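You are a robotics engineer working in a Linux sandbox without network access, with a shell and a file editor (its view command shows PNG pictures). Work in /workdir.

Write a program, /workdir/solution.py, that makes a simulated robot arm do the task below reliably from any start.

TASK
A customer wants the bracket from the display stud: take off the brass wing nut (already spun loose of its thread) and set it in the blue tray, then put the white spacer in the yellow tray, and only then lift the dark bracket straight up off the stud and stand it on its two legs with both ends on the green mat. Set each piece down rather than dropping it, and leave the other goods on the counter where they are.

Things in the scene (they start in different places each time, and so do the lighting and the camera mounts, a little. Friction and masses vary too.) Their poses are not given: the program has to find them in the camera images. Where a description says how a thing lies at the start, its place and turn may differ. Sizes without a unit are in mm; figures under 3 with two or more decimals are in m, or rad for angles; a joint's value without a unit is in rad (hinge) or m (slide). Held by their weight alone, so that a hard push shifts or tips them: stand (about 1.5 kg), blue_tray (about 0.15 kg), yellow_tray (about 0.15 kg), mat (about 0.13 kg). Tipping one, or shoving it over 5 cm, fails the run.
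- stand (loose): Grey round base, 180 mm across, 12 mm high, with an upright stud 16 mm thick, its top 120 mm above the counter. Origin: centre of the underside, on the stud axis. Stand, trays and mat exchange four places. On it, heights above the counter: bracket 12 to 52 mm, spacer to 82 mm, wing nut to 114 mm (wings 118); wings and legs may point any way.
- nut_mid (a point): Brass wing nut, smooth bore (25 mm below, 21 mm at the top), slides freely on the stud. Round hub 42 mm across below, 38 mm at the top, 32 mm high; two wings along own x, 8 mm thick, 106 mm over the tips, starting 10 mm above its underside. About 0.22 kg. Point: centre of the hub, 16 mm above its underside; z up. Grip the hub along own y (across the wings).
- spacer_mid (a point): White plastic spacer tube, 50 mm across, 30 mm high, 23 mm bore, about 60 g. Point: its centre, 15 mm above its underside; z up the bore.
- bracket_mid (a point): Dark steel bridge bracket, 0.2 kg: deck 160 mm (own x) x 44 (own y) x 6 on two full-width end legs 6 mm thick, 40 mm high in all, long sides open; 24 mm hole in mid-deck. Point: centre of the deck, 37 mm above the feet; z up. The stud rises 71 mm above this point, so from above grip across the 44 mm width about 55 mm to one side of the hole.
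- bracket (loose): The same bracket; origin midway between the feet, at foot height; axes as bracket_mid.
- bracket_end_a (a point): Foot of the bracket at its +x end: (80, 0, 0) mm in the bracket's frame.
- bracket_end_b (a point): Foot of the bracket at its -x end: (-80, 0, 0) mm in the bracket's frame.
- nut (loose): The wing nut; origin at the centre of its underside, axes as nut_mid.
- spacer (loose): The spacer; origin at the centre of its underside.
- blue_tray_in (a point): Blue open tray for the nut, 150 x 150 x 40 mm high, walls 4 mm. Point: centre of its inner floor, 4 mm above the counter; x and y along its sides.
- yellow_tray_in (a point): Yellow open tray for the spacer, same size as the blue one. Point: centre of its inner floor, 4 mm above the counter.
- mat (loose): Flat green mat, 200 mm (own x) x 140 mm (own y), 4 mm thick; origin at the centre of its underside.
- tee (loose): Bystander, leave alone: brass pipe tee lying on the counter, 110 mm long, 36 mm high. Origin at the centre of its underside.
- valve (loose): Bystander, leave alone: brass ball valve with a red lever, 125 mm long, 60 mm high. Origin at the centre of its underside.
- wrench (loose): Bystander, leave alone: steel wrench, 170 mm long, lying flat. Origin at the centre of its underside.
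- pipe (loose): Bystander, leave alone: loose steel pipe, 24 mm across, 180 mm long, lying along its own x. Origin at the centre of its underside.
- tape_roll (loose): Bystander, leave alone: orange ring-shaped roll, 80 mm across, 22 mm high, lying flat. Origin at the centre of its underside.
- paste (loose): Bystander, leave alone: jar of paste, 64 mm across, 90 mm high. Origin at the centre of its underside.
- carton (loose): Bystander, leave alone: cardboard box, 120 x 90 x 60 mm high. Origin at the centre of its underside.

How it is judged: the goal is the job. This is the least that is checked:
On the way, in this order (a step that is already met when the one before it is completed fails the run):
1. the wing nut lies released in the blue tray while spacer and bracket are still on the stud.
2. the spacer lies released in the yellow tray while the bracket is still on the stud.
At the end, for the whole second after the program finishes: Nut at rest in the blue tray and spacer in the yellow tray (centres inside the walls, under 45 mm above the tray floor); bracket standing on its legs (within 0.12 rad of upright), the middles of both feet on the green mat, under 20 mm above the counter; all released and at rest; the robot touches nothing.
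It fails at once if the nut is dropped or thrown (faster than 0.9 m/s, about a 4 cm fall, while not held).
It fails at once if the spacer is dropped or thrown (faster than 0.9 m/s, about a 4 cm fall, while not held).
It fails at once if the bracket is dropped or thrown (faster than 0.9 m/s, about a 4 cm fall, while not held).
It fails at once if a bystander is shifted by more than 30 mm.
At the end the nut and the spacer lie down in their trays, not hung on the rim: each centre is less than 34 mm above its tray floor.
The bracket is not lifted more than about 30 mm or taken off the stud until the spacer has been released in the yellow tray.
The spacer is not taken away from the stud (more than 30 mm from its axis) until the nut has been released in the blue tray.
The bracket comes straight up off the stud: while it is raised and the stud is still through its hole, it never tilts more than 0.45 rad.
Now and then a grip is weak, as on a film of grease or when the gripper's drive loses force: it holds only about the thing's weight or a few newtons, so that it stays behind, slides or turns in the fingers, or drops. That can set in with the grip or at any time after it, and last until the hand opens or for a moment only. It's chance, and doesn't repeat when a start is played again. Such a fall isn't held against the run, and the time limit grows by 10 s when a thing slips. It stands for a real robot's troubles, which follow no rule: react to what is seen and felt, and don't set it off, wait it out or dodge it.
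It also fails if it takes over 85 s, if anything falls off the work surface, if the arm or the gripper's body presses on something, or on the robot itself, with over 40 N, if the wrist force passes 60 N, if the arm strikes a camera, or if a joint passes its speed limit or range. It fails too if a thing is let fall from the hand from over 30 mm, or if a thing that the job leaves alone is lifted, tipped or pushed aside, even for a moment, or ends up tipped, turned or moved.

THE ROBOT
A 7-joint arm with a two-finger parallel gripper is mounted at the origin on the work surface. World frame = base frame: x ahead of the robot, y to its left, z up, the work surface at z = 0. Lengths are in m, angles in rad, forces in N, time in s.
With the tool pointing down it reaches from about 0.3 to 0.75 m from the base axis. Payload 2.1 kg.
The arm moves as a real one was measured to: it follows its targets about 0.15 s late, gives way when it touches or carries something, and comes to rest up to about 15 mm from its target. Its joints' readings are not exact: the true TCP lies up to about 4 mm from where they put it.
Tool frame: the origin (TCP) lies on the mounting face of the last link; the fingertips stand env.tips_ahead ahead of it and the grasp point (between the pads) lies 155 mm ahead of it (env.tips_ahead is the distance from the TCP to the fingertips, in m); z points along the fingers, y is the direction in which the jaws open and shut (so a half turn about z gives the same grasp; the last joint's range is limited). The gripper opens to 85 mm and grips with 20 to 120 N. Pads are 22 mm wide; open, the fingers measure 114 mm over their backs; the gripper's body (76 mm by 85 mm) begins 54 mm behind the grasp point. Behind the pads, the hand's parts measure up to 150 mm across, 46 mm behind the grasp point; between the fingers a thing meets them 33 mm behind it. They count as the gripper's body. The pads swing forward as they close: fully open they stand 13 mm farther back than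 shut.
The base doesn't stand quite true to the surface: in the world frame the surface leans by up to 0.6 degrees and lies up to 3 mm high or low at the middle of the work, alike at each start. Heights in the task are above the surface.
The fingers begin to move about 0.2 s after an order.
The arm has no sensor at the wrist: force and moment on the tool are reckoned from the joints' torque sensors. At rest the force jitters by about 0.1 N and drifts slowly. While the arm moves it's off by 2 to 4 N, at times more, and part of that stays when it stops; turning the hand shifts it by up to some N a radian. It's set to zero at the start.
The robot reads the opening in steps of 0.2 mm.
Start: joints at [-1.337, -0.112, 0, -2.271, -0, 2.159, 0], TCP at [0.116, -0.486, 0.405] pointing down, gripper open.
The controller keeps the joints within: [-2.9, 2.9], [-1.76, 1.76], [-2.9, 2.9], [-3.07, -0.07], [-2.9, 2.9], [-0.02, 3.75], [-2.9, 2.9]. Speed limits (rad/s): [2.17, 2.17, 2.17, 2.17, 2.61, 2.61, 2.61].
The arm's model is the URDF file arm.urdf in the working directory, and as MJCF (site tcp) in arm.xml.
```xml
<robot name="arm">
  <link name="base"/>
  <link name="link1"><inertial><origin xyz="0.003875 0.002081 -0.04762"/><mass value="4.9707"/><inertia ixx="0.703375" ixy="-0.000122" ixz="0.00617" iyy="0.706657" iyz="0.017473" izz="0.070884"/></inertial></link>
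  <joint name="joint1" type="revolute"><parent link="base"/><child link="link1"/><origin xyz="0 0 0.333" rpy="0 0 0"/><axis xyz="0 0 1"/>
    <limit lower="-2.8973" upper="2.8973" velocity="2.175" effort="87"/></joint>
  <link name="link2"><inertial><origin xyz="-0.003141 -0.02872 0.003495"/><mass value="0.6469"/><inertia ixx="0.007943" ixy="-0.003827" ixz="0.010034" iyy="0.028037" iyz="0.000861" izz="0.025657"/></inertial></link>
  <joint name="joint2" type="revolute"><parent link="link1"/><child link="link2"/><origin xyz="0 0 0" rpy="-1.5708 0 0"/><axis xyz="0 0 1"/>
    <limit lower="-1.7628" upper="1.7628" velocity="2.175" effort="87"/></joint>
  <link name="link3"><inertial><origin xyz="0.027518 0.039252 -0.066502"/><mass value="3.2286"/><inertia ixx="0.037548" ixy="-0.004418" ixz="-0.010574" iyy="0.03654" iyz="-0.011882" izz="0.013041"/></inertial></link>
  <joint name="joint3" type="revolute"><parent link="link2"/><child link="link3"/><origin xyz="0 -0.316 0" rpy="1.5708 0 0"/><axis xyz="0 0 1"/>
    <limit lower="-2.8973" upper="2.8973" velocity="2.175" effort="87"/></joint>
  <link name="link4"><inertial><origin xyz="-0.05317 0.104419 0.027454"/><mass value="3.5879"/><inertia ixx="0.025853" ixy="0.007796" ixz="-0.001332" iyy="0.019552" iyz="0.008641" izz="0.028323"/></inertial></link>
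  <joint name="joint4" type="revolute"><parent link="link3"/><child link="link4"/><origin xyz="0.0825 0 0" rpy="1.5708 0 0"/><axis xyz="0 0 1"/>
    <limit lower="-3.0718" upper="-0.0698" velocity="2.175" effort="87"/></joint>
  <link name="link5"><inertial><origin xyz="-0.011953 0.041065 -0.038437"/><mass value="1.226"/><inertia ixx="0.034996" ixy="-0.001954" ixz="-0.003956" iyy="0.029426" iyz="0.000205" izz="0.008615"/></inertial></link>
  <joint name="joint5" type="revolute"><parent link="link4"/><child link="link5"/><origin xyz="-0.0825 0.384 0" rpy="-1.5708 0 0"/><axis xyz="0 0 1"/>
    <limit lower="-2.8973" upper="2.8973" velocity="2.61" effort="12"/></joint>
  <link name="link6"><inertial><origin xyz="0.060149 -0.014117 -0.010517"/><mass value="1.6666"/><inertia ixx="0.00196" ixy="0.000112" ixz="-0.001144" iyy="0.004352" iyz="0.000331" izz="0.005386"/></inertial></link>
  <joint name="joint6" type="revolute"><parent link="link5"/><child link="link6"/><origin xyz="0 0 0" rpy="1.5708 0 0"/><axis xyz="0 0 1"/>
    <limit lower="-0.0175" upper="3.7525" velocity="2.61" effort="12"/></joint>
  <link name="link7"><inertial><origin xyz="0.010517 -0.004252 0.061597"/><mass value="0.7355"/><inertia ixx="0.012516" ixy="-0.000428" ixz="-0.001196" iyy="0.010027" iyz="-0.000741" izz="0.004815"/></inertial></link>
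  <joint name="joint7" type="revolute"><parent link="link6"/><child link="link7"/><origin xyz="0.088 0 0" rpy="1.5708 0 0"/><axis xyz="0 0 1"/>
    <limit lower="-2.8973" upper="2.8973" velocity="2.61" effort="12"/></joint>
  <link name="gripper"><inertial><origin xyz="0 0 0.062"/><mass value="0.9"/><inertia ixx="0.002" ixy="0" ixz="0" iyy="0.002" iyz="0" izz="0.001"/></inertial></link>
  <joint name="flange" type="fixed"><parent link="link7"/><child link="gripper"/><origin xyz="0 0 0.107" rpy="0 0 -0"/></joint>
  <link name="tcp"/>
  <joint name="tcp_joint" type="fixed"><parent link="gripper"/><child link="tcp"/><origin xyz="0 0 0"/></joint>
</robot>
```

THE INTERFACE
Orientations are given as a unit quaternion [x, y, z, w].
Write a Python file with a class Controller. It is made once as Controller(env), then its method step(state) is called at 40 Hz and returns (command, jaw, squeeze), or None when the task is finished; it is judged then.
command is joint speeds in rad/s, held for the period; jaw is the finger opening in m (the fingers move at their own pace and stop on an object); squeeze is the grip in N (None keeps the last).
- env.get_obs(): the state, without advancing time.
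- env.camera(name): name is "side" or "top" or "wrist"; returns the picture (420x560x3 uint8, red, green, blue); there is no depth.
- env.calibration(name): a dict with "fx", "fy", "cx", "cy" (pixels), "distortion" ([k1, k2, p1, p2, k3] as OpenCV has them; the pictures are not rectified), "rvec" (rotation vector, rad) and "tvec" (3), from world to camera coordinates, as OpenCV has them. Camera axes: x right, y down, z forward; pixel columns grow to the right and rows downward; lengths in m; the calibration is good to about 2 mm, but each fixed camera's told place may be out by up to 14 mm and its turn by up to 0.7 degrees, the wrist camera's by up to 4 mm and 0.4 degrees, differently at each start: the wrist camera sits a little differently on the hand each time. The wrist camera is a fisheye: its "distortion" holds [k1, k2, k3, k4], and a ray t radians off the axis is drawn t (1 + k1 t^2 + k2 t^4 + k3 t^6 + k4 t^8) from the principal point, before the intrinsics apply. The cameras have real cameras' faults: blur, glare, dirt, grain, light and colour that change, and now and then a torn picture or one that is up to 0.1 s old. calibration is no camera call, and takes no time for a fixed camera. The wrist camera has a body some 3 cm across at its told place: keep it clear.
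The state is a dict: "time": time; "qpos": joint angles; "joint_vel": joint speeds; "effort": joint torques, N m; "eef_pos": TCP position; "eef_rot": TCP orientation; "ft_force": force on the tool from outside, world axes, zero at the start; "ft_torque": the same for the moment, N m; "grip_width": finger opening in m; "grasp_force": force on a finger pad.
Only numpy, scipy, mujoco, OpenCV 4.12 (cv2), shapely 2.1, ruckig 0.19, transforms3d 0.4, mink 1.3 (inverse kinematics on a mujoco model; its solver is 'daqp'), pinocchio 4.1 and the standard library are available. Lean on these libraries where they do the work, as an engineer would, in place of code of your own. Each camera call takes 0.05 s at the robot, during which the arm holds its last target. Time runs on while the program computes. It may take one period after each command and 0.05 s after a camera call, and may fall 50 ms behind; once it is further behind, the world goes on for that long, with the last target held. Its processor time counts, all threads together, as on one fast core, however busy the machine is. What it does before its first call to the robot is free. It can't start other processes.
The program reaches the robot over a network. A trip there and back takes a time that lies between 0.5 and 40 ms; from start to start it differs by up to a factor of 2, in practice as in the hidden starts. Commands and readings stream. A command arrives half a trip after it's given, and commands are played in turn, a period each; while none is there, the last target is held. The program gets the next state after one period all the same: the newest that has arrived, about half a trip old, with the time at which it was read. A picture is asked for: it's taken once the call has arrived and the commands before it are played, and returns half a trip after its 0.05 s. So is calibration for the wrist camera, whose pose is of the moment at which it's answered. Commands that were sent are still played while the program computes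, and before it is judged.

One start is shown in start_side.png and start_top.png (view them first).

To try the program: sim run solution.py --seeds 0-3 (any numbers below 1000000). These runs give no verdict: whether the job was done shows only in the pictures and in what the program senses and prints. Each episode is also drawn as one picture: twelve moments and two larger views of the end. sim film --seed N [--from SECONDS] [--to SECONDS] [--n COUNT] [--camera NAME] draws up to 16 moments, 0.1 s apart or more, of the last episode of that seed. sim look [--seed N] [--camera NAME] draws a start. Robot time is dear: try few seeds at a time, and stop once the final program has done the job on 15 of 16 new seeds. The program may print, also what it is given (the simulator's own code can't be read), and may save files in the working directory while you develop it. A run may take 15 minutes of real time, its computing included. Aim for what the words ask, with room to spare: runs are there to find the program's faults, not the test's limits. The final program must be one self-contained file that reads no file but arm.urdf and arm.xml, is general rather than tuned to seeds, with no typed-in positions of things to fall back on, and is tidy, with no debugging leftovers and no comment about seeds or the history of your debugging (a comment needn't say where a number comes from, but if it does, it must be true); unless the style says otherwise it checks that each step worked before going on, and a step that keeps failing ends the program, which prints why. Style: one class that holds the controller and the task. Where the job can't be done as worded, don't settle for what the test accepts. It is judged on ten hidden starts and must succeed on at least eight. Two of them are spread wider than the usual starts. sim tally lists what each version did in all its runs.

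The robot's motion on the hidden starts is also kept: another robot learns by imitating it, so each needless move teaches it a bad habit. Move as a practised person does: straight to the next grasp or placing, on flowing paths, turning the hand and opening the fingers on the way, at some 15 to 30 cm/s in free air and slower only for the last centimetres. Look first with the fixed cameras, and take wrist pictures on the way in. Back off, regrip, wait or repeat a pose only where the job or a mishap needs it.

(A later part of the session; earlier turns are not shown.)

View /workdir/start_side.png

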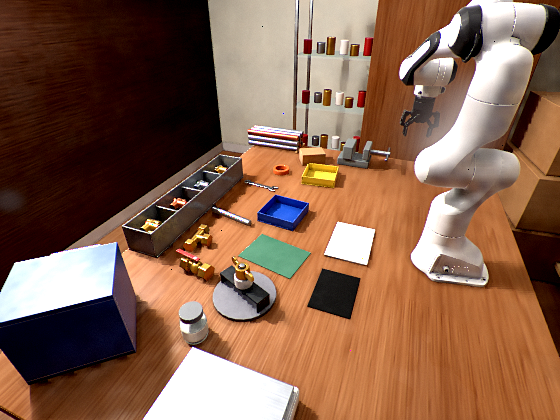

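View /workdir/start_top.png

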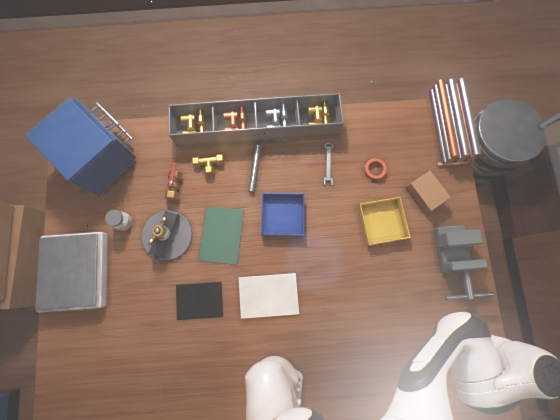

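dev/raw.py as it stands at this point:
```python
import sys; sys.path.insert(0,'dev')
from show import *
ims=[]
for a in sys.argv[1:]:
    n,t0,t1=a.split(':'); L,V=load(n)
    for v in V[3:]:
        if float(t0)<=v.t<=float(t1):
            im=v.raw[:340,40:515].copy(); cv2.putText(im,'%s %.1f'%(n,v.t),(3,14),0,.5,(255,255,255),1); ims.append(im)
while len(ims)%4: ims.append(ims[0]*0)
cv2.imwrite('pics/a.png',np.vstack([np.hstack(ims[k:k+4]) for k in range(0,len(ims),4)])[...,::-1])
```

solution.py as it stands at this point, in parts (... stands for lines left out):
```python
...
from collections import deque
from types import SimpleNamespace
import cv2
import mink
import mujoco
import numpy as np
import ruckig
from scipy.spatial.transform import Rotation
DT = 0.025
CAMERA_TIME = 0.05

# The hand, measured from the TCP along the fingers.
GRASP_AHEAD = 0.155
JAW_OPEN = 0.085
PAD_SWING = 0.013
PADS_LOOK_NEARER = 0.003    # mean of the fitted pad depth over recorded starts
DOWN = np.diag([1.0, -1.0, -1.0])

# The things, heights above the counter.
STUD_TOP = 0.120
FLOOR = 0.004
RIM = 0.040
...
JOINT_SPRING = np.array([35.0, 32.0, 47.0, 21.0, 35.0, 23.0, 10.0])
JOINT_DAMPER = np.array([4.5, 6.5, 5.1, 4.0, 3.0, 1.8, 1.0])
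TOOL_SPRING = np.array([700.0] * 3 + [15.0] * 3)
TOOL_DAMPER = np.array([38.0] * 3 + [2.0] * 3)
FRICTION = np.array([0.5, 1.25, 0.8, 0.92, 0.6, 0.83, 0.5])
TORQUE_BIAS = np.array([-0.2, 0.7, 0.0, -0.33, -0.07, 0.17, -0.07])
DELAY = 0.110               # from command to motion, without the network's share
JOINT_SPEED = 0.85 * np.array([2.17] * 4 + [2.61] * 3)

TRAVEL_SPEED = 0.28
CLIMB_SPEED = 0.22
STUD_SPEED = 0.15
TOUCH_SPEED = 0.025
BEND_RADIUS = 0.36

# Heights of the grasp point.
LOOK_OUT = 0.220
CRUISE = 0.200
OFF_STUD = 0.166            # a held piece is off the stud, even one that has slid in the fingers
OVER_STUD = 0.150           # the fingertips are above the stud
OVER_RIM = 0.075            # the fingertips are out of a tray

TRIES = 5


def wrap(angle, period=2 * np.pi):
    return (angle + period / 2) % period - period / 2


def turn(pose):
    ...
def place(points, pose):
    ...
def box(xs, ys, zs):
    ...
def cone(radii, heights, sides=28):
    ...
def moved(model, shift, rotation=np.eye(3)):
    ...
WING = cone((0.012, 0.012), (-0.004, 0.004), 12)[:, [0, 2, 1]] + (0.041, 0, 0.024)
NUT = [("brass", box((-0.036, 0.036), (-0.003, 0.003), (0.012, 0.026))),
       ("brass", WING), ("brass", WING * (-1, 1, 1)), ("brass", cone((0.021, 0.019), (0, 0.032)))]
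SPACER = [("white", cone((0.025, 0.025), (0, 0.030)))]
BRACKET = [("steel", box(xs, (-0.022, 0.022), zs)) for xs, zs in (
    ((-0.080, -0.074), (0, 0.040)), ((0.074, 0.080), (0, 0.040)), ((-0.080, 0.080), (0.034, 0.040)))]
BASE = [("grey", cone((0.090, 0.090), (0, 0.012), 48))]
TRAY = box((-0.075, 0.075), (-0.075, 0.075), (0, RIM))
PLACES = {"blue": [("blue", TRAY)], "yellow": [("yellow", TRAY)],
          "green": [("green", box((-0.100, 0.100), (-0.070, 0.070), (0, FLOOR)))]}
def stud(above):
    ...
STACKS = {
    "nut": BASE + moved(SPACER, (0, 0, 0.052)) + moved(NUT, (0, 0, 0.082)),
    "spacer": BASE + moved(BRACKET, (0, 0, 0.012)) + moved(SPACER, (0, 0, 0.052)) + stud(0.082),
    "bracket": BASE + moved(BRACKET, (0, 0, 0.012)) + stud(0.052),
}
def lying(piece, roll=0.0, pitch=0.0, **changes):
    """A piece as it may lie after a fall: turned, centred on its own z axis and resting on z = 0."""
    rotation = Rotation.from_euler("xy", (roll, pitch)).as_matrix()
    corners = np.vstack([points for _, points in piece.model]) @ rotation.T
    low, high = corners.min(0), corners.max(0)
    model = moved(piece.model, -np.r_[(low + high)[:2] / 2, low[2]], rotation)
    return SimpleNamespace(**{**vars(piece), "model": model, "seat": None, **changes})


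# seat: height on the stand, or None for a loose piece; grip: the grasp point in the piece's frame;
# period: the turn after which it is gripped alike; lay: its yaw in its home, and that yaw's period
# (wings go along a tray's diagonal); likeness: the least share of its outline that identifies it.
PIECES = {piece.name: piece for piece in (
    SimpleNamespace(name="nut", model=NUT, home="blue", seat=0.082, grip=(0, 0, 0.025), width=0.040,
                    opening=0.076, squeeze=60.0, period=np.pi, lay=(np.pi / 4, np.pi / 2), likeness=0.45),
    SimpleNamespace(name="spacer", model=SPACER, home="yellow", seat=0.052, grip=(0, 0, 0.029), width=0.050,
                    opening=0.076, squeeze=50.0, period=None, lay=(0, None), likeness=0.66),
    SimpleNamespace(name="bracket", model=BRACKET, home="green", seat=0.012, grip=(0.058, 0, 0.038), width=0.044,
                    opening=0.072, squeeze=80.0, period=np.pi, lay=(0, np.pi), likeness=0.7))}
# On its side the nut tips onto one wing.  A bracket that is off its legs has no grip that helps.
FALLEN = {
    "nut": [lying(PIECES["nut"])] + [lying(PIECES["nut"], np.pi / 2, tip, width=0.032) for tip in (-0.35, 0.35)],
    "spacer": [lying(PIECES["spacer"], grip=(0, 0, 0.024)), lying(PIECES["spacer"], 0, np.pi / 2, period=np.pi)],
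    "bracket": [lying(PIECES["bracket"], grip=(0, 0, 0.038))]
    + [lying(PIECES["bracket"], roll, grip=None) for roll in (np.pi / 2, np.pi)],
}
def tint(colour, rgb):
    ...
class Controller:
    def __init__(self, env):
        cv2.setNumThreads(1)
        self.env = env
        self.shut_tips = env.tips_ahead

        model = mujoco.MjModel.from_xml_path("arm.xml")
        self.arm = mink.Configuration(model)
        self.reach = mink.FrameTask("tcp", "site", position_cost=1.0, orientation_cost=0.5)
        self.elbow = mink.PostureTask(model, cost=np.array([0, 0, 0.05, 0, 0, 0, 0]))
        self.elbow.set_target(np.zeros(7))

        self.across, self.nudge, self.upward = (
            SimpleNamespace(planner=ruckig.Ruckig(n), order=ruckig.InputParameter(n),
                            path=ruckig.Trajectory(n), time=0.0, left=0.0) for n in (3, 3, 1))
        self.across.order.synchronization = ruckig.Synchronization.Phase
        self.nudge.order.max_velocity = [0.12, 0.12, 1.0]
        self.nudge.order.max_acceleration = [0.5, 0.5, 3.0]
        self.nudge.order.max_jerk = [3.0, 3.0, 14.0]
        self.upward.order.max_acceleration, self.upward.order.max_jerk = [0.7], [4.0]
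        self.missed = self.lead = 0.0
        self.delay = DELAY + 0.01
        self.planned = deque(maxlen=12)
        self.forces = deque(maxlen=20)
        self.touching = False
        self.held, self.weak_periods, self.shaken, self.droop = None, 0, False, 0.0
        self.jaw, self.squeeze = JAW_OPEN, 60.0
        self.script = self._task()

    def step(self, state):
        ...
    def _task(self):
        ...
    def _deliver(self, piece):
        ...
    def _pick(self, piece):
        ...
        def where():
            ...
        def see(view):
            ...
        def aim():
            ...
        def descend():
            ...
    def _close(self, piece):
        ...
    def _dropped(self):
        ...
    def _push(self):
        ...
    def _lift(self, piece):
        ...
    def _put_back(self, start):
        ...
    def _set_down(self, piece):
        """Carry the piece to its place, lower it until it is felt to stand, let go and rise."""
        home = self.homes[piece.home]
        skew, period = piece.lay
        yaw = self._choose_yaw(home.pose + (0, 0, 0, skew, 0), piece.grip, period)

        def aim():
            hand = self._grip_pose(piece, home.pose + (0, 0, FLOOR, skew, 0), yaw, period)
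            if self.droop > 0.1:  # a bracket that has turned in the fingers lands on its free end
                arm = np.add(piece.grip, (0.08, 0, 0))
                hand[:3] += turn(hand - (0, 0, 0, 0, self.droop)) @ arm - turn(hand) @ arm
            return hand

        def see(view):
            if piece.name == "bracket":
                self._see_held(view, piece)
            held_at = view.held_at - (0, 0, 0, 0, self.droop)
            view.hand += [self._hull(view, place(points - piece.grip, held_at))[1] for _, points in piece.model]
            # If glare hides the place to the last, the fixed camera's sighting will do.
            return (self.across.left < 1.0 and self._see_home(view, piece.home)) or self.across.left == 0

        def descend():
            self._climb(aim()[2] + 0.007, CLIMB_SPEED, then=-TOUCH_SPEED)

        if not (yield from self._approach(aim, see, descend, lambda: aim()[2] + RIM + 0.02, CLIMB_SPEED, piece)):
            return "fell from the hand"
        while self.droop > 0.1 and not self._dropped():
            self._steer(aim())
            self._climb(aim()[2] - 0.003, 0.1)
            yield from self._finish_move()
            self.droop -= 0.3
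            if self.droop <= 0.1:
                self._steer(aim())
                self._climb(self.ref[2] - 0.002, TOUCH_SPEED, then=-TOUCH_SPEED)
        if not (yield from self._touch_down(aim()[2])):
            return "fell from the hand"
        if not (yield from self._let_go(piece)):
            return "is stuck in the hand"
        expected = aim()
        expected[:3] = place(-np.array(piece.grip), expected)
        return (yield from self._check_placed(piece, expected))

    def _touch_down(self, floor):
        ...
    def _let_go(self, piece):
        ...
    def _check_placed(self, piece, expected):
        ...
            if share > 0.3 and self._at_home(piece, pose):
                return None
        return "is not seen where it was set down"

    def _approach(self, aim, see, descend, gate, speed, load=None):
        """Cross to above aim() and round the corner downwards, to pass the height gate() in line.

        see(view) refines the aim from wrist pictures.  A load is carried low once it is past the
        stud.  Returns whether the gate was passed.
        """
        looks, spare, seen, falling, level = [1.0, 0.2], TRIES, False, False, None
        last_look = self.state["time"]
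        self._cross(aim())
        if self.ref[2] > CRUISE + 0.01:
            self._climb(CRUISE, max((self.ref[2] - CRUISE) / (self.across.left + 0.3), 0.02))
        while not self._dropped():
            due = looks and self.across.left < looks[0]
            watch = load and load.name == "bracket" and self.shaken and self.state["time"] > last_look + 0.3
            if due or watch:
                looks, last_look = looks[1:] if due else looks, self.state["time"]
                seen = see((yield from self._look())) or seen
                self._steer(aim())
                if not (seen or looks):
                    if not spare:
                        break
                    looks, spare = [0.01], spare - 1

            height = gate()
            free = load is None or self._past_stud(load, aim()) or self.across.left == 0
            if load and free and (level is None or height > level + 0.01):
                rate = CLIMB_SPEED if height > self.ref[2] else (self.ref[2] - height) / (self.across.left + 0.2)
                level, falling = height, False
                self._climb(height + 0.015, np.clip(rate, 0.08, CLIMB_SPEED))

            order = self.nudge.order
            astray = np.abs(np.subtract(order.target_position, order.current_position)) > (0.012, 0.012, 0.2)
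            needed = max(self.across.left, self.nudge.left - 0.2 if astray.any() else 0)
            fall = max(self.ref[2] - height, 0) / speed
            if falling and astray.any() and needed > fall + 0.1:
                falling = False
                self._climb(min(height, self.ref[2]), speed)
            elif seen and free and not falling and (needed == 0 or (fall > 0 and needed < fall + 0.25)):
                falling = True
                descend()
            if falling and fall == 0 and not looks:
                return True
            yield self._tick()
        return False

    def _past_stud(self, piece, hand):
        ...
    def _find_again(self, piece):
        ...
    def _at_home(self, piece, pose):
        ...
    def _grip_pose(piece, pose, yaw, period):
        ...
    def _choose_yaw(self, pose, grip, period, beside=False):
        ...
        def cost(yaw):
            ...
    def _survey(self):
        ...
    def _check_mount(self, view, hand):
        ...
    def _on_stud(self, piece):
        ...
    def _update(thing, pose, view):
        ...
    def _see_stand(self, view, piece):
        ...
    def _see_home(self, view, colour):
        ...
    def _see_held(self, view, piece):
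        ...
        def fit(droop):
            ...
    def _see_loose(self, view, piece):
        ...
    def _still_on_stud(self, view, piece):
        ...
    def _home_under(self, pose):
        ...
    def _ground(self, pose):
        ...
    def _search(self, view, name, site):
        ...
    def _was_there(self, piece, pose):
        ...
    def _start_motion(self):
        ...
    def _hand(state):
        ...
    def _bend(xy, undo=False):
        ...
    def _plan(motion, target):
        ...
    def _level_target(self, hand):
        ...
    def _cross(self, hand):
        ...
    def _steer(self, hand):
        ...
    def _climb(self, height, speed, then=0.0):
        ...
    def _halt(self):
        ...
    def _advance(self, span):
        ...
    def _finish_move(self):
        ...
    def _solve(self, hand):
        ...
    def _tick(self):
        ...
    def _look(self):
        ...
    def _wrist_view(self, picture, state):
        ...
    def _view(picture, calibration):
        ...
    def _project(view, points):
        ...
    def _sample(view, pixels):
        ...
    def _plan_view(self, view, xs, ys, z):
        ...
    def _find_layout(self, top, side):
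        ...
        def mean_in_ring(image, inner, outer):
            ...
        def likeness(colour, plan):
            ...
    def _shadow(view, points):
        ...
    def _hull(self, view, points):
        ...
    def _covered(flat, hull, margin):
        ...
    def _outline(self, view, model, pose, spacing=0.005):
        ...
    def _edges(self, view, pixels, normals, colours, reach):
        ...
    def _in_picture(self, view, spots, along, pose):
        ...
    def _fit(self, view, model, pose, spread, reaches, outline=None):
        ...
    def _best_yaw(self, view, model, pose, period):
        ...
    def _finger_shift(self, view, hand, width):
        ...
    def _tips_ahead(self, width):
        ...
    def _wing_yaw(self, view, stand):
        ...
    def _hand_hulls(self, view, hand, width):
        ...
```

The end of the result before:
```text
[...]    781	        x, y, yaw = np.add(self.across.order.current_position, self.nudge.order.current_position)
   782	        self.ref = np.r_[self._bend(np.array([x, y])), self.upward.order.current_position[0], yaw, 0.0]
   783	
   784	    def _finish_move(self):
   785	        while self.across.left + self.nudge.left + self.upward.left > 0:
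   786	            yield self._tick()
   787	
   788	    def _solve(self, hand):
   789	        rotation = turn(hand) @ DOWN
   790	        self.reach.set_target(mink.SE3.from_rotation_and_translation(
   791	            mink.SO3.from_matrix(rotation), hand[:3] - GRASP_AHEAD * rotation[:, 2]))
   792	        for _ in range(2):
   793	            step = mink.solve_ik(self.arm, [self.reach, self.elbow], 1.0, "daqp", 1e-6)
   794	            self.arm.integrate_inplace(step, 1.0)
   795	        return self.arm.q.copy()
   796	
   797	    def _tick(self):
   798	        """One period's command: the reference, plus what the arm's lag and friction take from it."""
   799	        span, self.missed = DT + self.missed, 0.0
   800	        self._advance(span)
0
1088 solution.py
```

```bash
cd /workdir; python - <<'E'
s=open('solution.py').read()
def sub(a,b):
    global s
    assert s.count(a)>=1,a
    s=s.replace(a,b)
sub("# mean of the fitted pad depth over recorded starts","# the fit of the pads' edges puts them this much too near the camera")
sub("A bracket that is off its legs has no grip that helps.","A bracket that is off its legs is recognised, but has no grip.")
sub("self.push","self.drag")
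sub('''        self.across, self.nudge, self.upward = (''','''        # The hand's reference is the sum of three motions: a level crossing (x, y, yaw), the
        # cameras' correction to it, and the height.  left is the time that each still needs.
        self.across, self.nudge, self.upward = (''')
a=s.index("        self.missed = self.lead = 0.0"); b=s.index("        self.script =")
s=s[:a]+'''        self.missed = self.lead = 0.0       # time lost to a picture, and how far the target runs ahead
        self.delay = DELAY + 0.01
        self.planned = deque(maxlen=12)
        self.touching = False               # in contact the servo stops winding up

        self.jaw, self.squeeze = JAW_OPEN, 60.0
        self.forces = deque(maxlen=20)      # the latest upward forces on the hand
        self.held = None                    # the opening at which a piece was gripped
        self.last_felt = None               # where the hand was when the pads last felt the piece
        self.weak_periods, self.shaken = 0, False
        self.droop = 0.0                    # how far the bracket has turned in the fingers
        self.loose = None                   # the pose of a fallen piece
'''+s[b:]
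sub("BEND_RADIUS = 0.36\n","BEND_RADIUS = 0.36          # paths bow outwards when nearer than this to the base\n")
sub("        while self.droop > 0.1 and not self._dropped():\n","        while self.droop > 0.1 and not self._dropped():  # lay it down on an arc about that end\n")
open('solution.py','w').write(s)
E
sed -n 800,1095p solution.py | head -90; time sim run solution.py --seeds 100-107
```

```text
            step = mink.solve_ik(self.arm, [self.reach, self.elbow], 1.0, "daqp", 1e-6)
            self.arm.integrate_inplace(step, 1.0)
        return self.arm.q.copy()

    def _tick(self):
        """One period's command: the reference, plus what the arm's lag and friction take from it."""
        span, self.missed = DT + self.missed, 0.0
        self._advance(span)
        joints = self._solve(self.ref)
        speeds = (joints - self.joints) / span
        self.rates += 0.6 * ((speeds - self.speeds) / span - self.rates)
        self.joints, self.speeds = joints, speeds

        now = self.state["time"]
        self.planned.append((now, joints))
        times, plan = (np.array(column) for column in zip(*self.planned))
        error = np.array([np.interp(now - self.delay, times, q) for q in plan.T]) - self.state["qpos"]

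        model, data = self.arm.model, self.arm.data
        jacobian, inertia = np.zeros((6, 7)), np.zeros(7)
        mujoco.mj_forward(model, data)
        mujoco.mj_jacSite(model, data, jacobian[:3], jacobian[3:], model.site("tcp").id)
        mujoco.mj_mulM(model, data, inertia, self.rates)
        spring = np.diag(JOINT_SPRING) + (jacobian.T * TOOL_SPRING) @ jacobian
        damper = np.diag(JOINT_DAMPER) + (jacobian.T * TOOL_DAMPER) @ jacobian
        friction = 0.85 * FRICTION * np.tanh((speeds + 3.0 * error) / 0.02)
        self.drag += 0.45 * (friction - TORQUE_BIAS - self.drag)
        if not self.touching:
            self.trim = np.clip(self.trim + 2.5 * DT * error, -0.03, 0.03)

        stretch = np.linalg.solve(spring, inertia + damper @ speeds + self.drag)
        target = joints + speeds * (self.lead - DT) + stretch + self.trim
        command = np.clip((target - self.target) / DT, -JOINT_SPEED, JOINT_SPEED)
        self.target += command * DT
        self.lead = min(self.lead + 0.012, 0.0)
        return command, self.jaw, self.squeeze

    def _look(self):
        """Take a wrist picture on the move.

        The target stands still during the call, so it is sent ahead before and catches up after.
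        """
        for lead in (0.014, 0.028):
            self.lead = lead
            yield self._tick()
        before = self.state
        picture = self.env.camera("wrist")
        self.state = after = self.env.get_obs()
        gap = max(after["time"] - before["time"], CAMERA_TIME)
        self.missed = min(gap, 0.1)
        self.lead = min(0.04 - self.missed, 0.0)
        self.delay += 0.3 * (DELAY + self.missed - CAMERA_TIME - self.delay)
        part = 1 - CAMERA_TIME / gap
        quats = [before["eef_rot"], after["eef_rot"] * np.sign(np.dot(before["eef_rot"], after["eef_rot"]))]
        view = self._wrist_view(picture, {
            "eef_pos": (1 - part) * before["eef_pos"] + part * after["eef_pos"],
            "eef_rot": (1 - part) * quats[0] + part * quats[1], "grip_width": before["grip_width"]})
        view.speed = np.linalg.norm((self._hand(after) - self._hand(before))[:2]) / gap
        return view

    def _wrist_view(self, picture, state):
        view = self._view(picture, self.wrist_lens)
        rotation = Rotation.from_quat(state["eef_rot"]).as_matrix()
        view.rotation = self.mount_turn @ rotation.T
        view.eye = state["eef_pos"] + rotation @ self.mount_place
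        view.held_at = self._hand(state)
        view.hand = self._hand_hulls(view, view.held_at, state["grip_width"])
        return view

    # ------------------------------------------------------------------ pictures

    @staticmethod
    def _view(picture, calibration):
        c = calibration
        rotation = Rotation.from_rotvec(np.array(c["rvec"], float)).as_matrix()
        return SimpleNamespace(
            rgb=cv2.GaussianBlur(picture.astype(np.float32), (0, 0), 0.7),
            matrix=np.array([[c["fx"], 0, c["cx"]], [0, c["fy"], c["cy"]], [0, 0, 1.0]]),
            distortion=np.array(c["distortion"], float), rotation=rotation,
            eye=-rotation.T @ np.array(c["tvec"], float), hand=[])

    @staticmethod
    def _project(view, points):
        rays = (points.reshape(1, -1, 3) - view.eye) @ view.rotation.T
        rays[..., 2] = np.maximum(rays[..., 2], 1e-3)
        lens = cv2.fisheye if len(view.distortion) == 4 else cv2
        pixels = lens.projectPoints(rays, np.zeros(3), np.zeros(3), view.matrix, view.distortion)[0]
        return pixels.reshape(points.shape[:-1] + (2,))

    @staticmethod
seed 100: ran (30.19 s, 0.07 s of it while the program computed)
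  peaks (forces smoothed over 0.04 s; joint_speed as a share of its limit): {'wrist_N': 9.31, 'joint_speed': 0.34}
  printed:
    10.6 s: the spacer was not held firmly.
    13.6 s: the spacer was not held firmly.
    Done: nut and spacer are in their trays and the bracket stands on the mat.
seed 101: ran (24.62 s, 0.06 s of it while the program computed)
  peaks (forces smoothed over 0.04 s; joint_speed as a share of its limit): {'wrist_N': 7.23, 'joint_speed': 0.37}
  printed:
    Done: nut and spacer are in their trays and the bracket stands on the mat.
seed 102: ran (23.34 s, 0.07 s of it while the program computed)
  peaks (forces smoothed over 0.04 s; joint_speed as a share of its limit): {'wrist_N': 8.24, 'joint_speed': 0.64}
  printed:
    Done: nut and spacer are in their trays and the bracket stands on the mat.
seed 103: ran (28.52 s, 0.07 s of it while the program computed)
  peaks (forces smoothed over 0.04 s; joint_speed as a share of its limit): {'wrist_N': 8.67, 'joint_speed': 0.44}
  printed:
    Done: nut and spacer are in their trays and the bracket stands on the mat.
seed 104: ran (24.09 s, 0.07 s of it while the program computed)
  peaks (forces smoothed over 0.04 s; joint_speed as a share of its limit): {'wrist_N': 7.41, 'joint_speed': 0.68}
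  printed:
    Done: nut and spacer are in their trays and the bracket stands on the mat.
seed 105: ran (24.22 s, 0.05 s of it while the program computed)
  peaks (forces smoothed over 0.04 s; joint_speed as a share of its limit): {'wrist_N': 8.21, 'joint_speed': 0.31}
  printed:
    Done: nut and spacer are in their trays and the bracket stands on the mat.
seed 106: ran (26.17 s, 0.12 s of it while the program computed)
  peaks (forces smoothed over 0.04 s; joint_speed as a share of its limit): {'wrist_N': 8.2, 'joint_speed': 0.44}
  printed:
    Done: nut and spacer are in their trays and the bracket stands on the mat.
seed 107: ran (24.72 s, 0.07 s of it while the program computed)
  peaks (forces smoothed over 0.04 s; joint_speed as a share of its limit): {'wrist_N': 8.12, 'joint_speed': 0.52}
  printed:
    Done: nut and spacer are in their trays and the bracket stands on the mat.
seed 100 drawn, picture: /workdir/pics/film_40_100.png
seed 101 drawn, picture: /workdir/pics/film_40_101.png
seed 102 drawn, picture: /workdir/pics/film_40_102.png
seed 103 drawn, picture: /workdir/pics/film_40_103.png
seed 104 drawn, picture: /workdir/pics/film_40_104.png
seed 105 drawn, picture: /workdir/pics/film_40_105.png
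seed 106 drawn, picture: /workdir/pics/film_40_106.png
seed 107 drawn, picture: /workdir/pics/film_40_107.png
8 run

real	8m28.655s
user	0m0.083s
sys	0m0.022s
```

```bash
cd /workdir; cat > dev/ends.py <<'E'
import sys,glob,cv2,numpy as np,subprocess
ims=[]
for s in sys.argv[1:]:
    f=cv2.imread(sorted(glob.glob(f'pics/film_*_{s}.png'))[-1])
    a=cv2.resize(f[55:200,0:200],None,fx=1.6,fy=1.6,interpolation=cv2.INTER_CUBIC); b=cv2.resize(f[505:650,900:1100],None,fx=1.6,fy=1.6,interpolation=cv2.INTER_CUBIC)
    top=cv2.resize(f[770:1030,640:1150],(910,464),interpolation=cv2.INTER_CUBIC)
    w=cv2.resize(f[730:960,150:450],(320,232)); 
    im=np.hstack([np.vstack([a,b]),cv2.resize(f[770:1030,680:1130],(630,464),interpolation=cv2.INTER_CUBIC)]); cv2.putText(im,s,(325,20),0,.7,(0,255,255),2); ims.append(im)
cv2.imwrite('pics/a.png',np.vstack([np.hstack(ims[k:k+2]) for k in range(0,len(ims),2)]))
E
python dev/ends.py 100 101 102 103 104 105 106 107
```

View /workdir/pics/a.png

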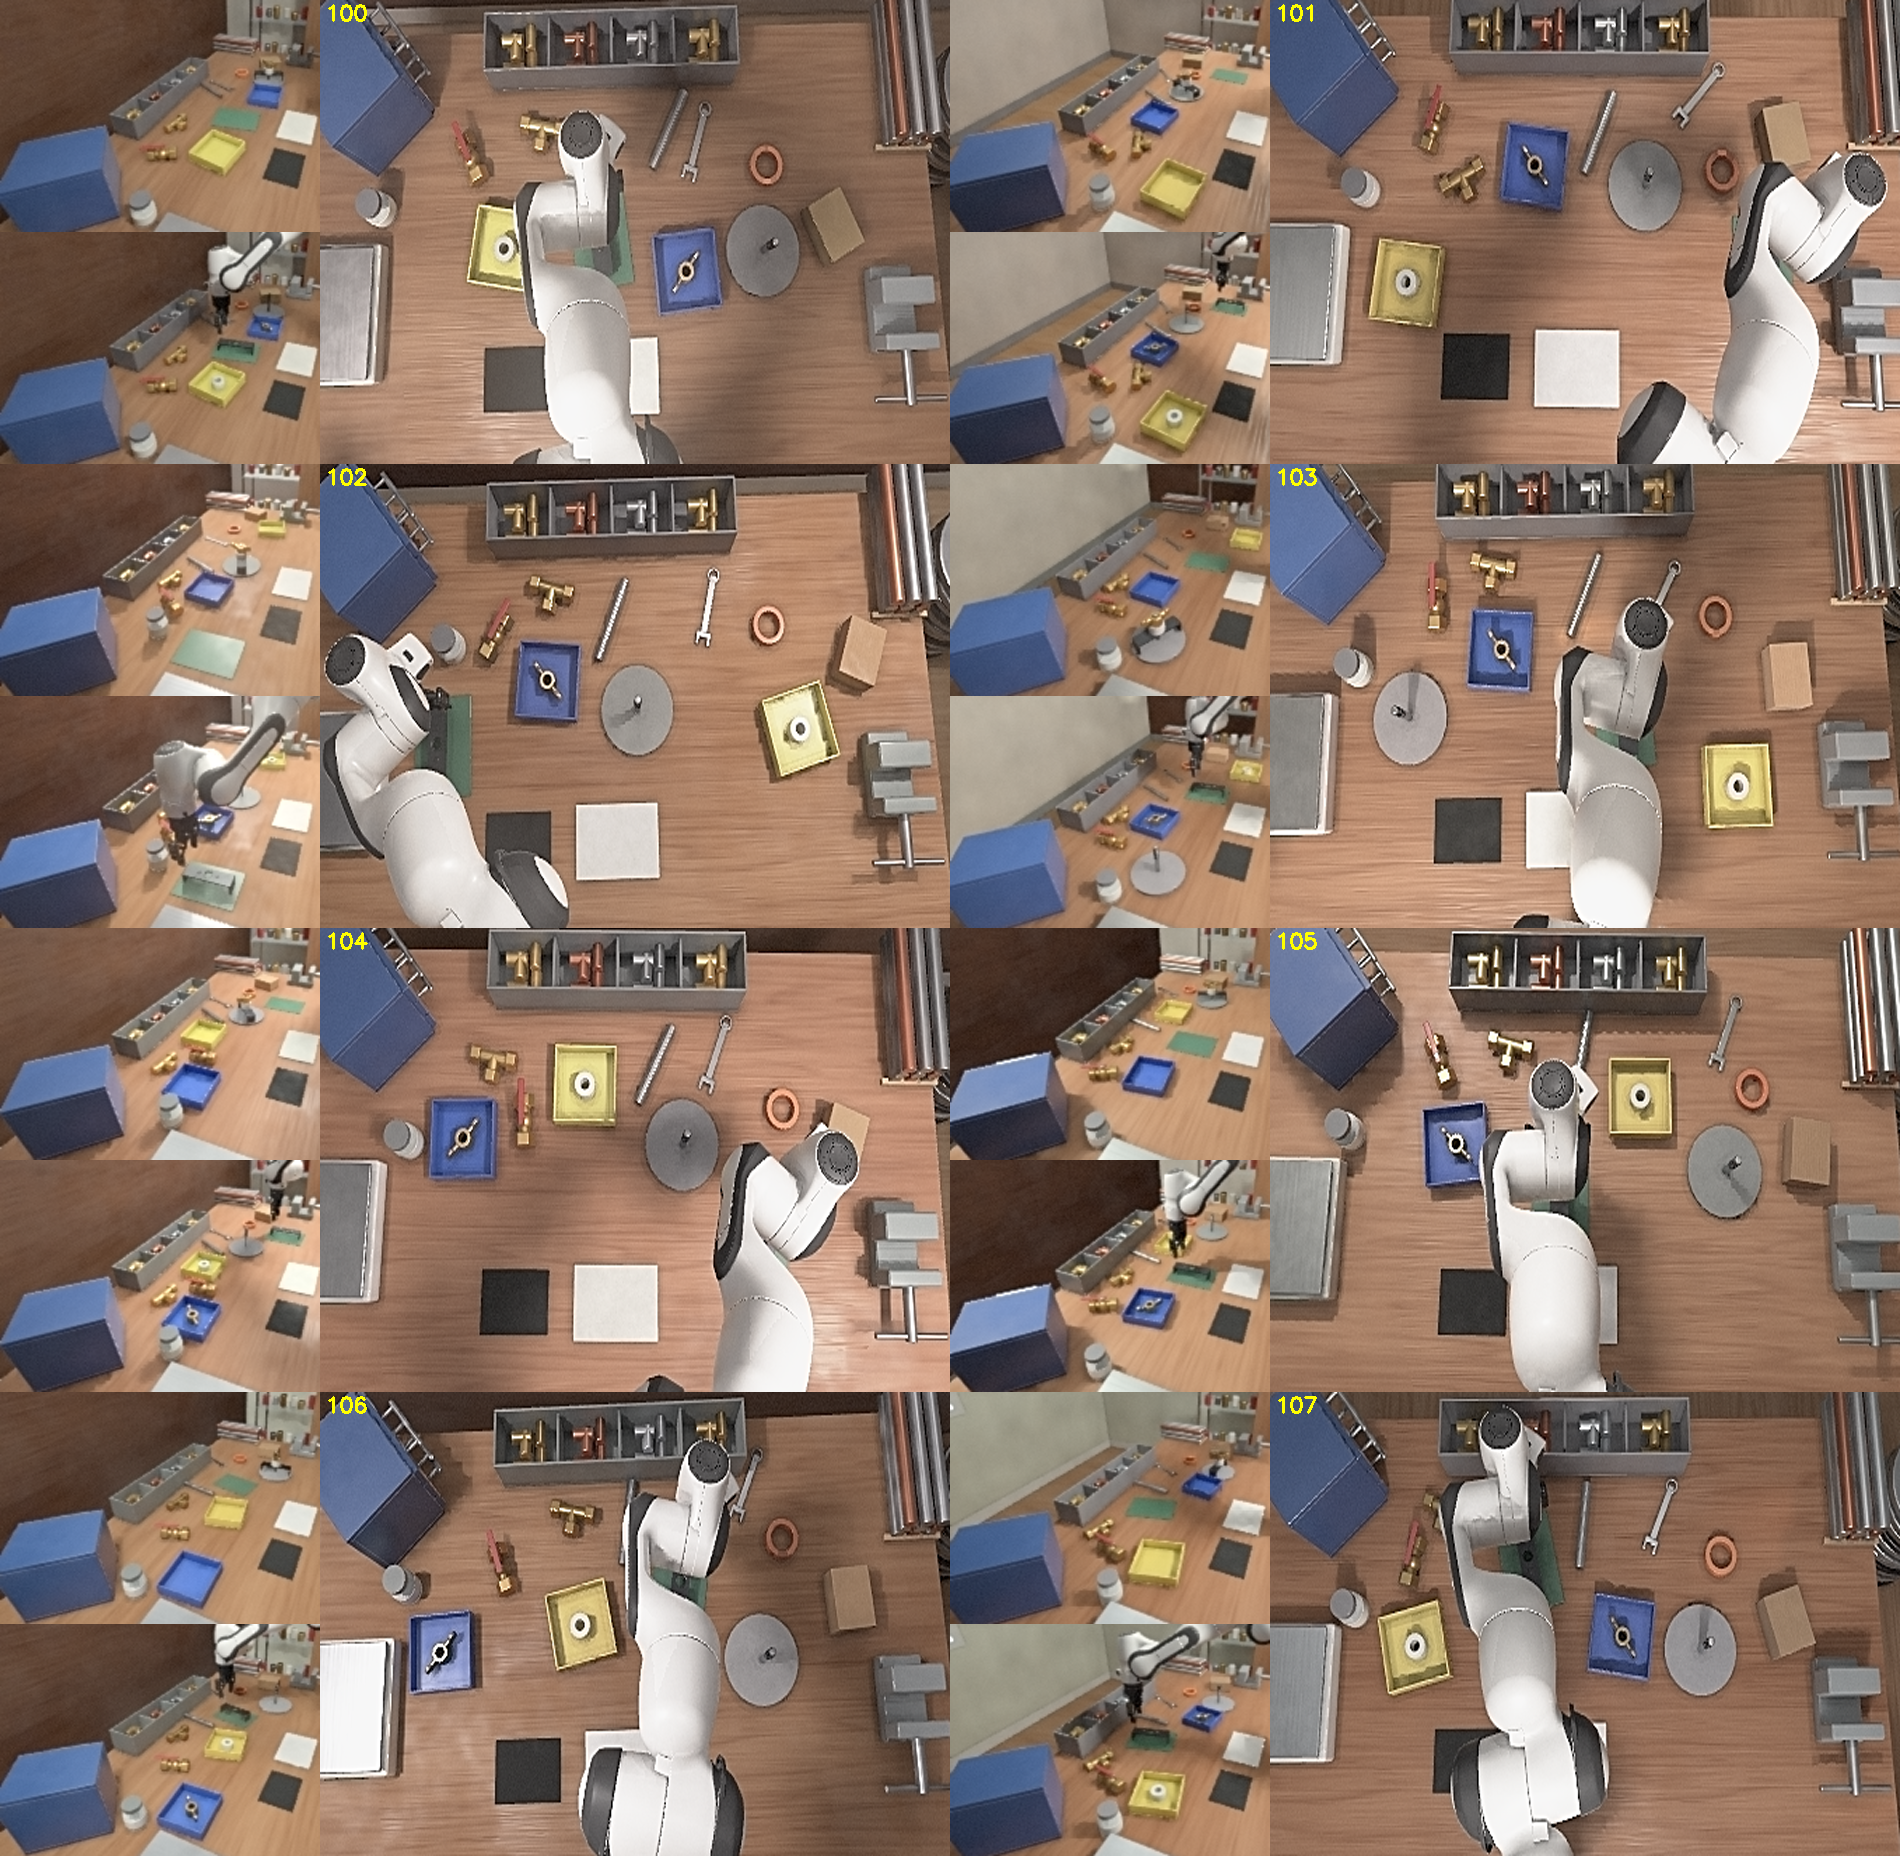

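```bash
cd /workdir; python - <<'E'
s=open('solution.py').read()
def sub(a,b):
    global s
    assert s.count(a)==1,a
    s=s.replace(a,b)
sub("self._climb(height + 0.015, np.clip(rate, 0.08, CLIMB_SPEED))","self._climb(height + TALLEST - RIM - 0.01, np.clip(rate, 0.08, CLIMB_SPEED))")
sub("TALLEST - RIM - 0.01","OVER_GOODS")
sub("OVER_RIM = 0.075            # the fingertips are out of a tray\n","OVER_RIM = 0.075            # the fingertips are out of a tray\nOVER_GOODS = 0.040          # added to the height that clears a tray's rim, this clears the tallest goods\n")
sub("""A load is carried low once it is past the
        stud.  Returns""","""Once past the stud, a load sinks to just
        above the goods.  Returns""")
open('solution.py','w').write(s)
E
sim run solution.py --seeds 200-207; python dev/ends.py 200 201 202 203 204 205 206 207
```

View /workdir/pics/a.png

```text
seed 200: ran (24.12 s, 0.07 s of it while the program computed)
  peaks (forces smoothed over 0.04 s; joint_speed as a share of its limit): {'wrist_N': 7.94, 'joint_speed': 0.43}
  printed:
    Done: nut and spacer are in their trays and the bracket stands on the mat.
seed 201: ran (28.52 s, 0.07 s of it while the program computed)
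  peaks (forces smoothed over 0.04 s; joint_speed as a share of its limit): {'wrist_N': 7.32, 'joint_speed': 0.4}
  printed:
    11.1 s: the spacer was not held firmly.
    Done: nut and spacer are in their trays and the bracket stands on the mat.
seed 202: ran (27.54 s, 0.09 s of it while the program computed)
  peaks (forces smoothed over 0.04 s; joint_speed as a share of its limit): {'wrist_N': 7.39, 'joint_speed': 0.38}
  printed:
    4.9 s: the nut slid out of the fingers.
    Done: nut and spacer are in their trays and the bracket stands on the mat.
seed 203: ran (26.94 s, 0.07 s of it while the program computed)
  peaks (forces smoothed over 0.04 s; joint_speed as a share of its limit): {'wrist_N': 7.15, 'joint_speed': 0.43}
  printed:
    Done: nut and spacer are in their trays and the bracket stands on the mat.
seed 204: ran (28.42 s, 0.07 s of it while the program computed)
  peaks (forces smoothed over 0.04 s; joint_speed as a share of its limit): {'wrist_N': 8.67, 'joint_speed': 0.44}
  printed:
    Done: nut and spacer are in their trays and the bracket stands on the mat.
seed 205: ran (24.31 s, 0.16 s of it while the program computed)
  peaks (forces smoothed over 0.04 s; joint_speed as a share of its limit): {'wrist_N': 7.58, 'joint_speed': 0.42}
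  printed:
    Done: nut and spacer are in their trays and the bracket stands on the mat.
seed 206: ran (26.61 s, 0.07 s of it while the program computed)
  peaks (forces smoothed over 0.04 s; joint_speed as a share of its limit): {'wrist_N': 12.35, 'joint_speed': 0.41}
  printed:
    Done: nut and spacer are in their trays and the bracket stands on the mat.
seed 207: ran (25.92 s, 0.05 s of it while the program computed)
  peaks (forces smoothed over 0.04 s; joint_speed as a share of its limit): {'wrist_N': 7.72, 'joint_speed': 0.51}
  printed:
    Done: nut and spacer are in their trays and the bracket stands on the mat.
seed 200 drawn, picture: /workdir/pics/film_48_200.png
seed 201 drawn, picture: /workdir/pics/film_48_201.png
seed 202 drawn, picture: /workdir/pics/film_48_202.png
seed 203 drawn, picture: /workdir/pics/film_48_203.png
seed 204 drawn, picture: /workdir/pics/film_48_204.png
seed 205 drawn, picture: /workdir/pics/film_48_205.png
seed 206 drawn, picture: /workdir/pics/film_48_206.png
seed 207 drawn, picture: /workdir/pics/film_48_207.png
8 run
```

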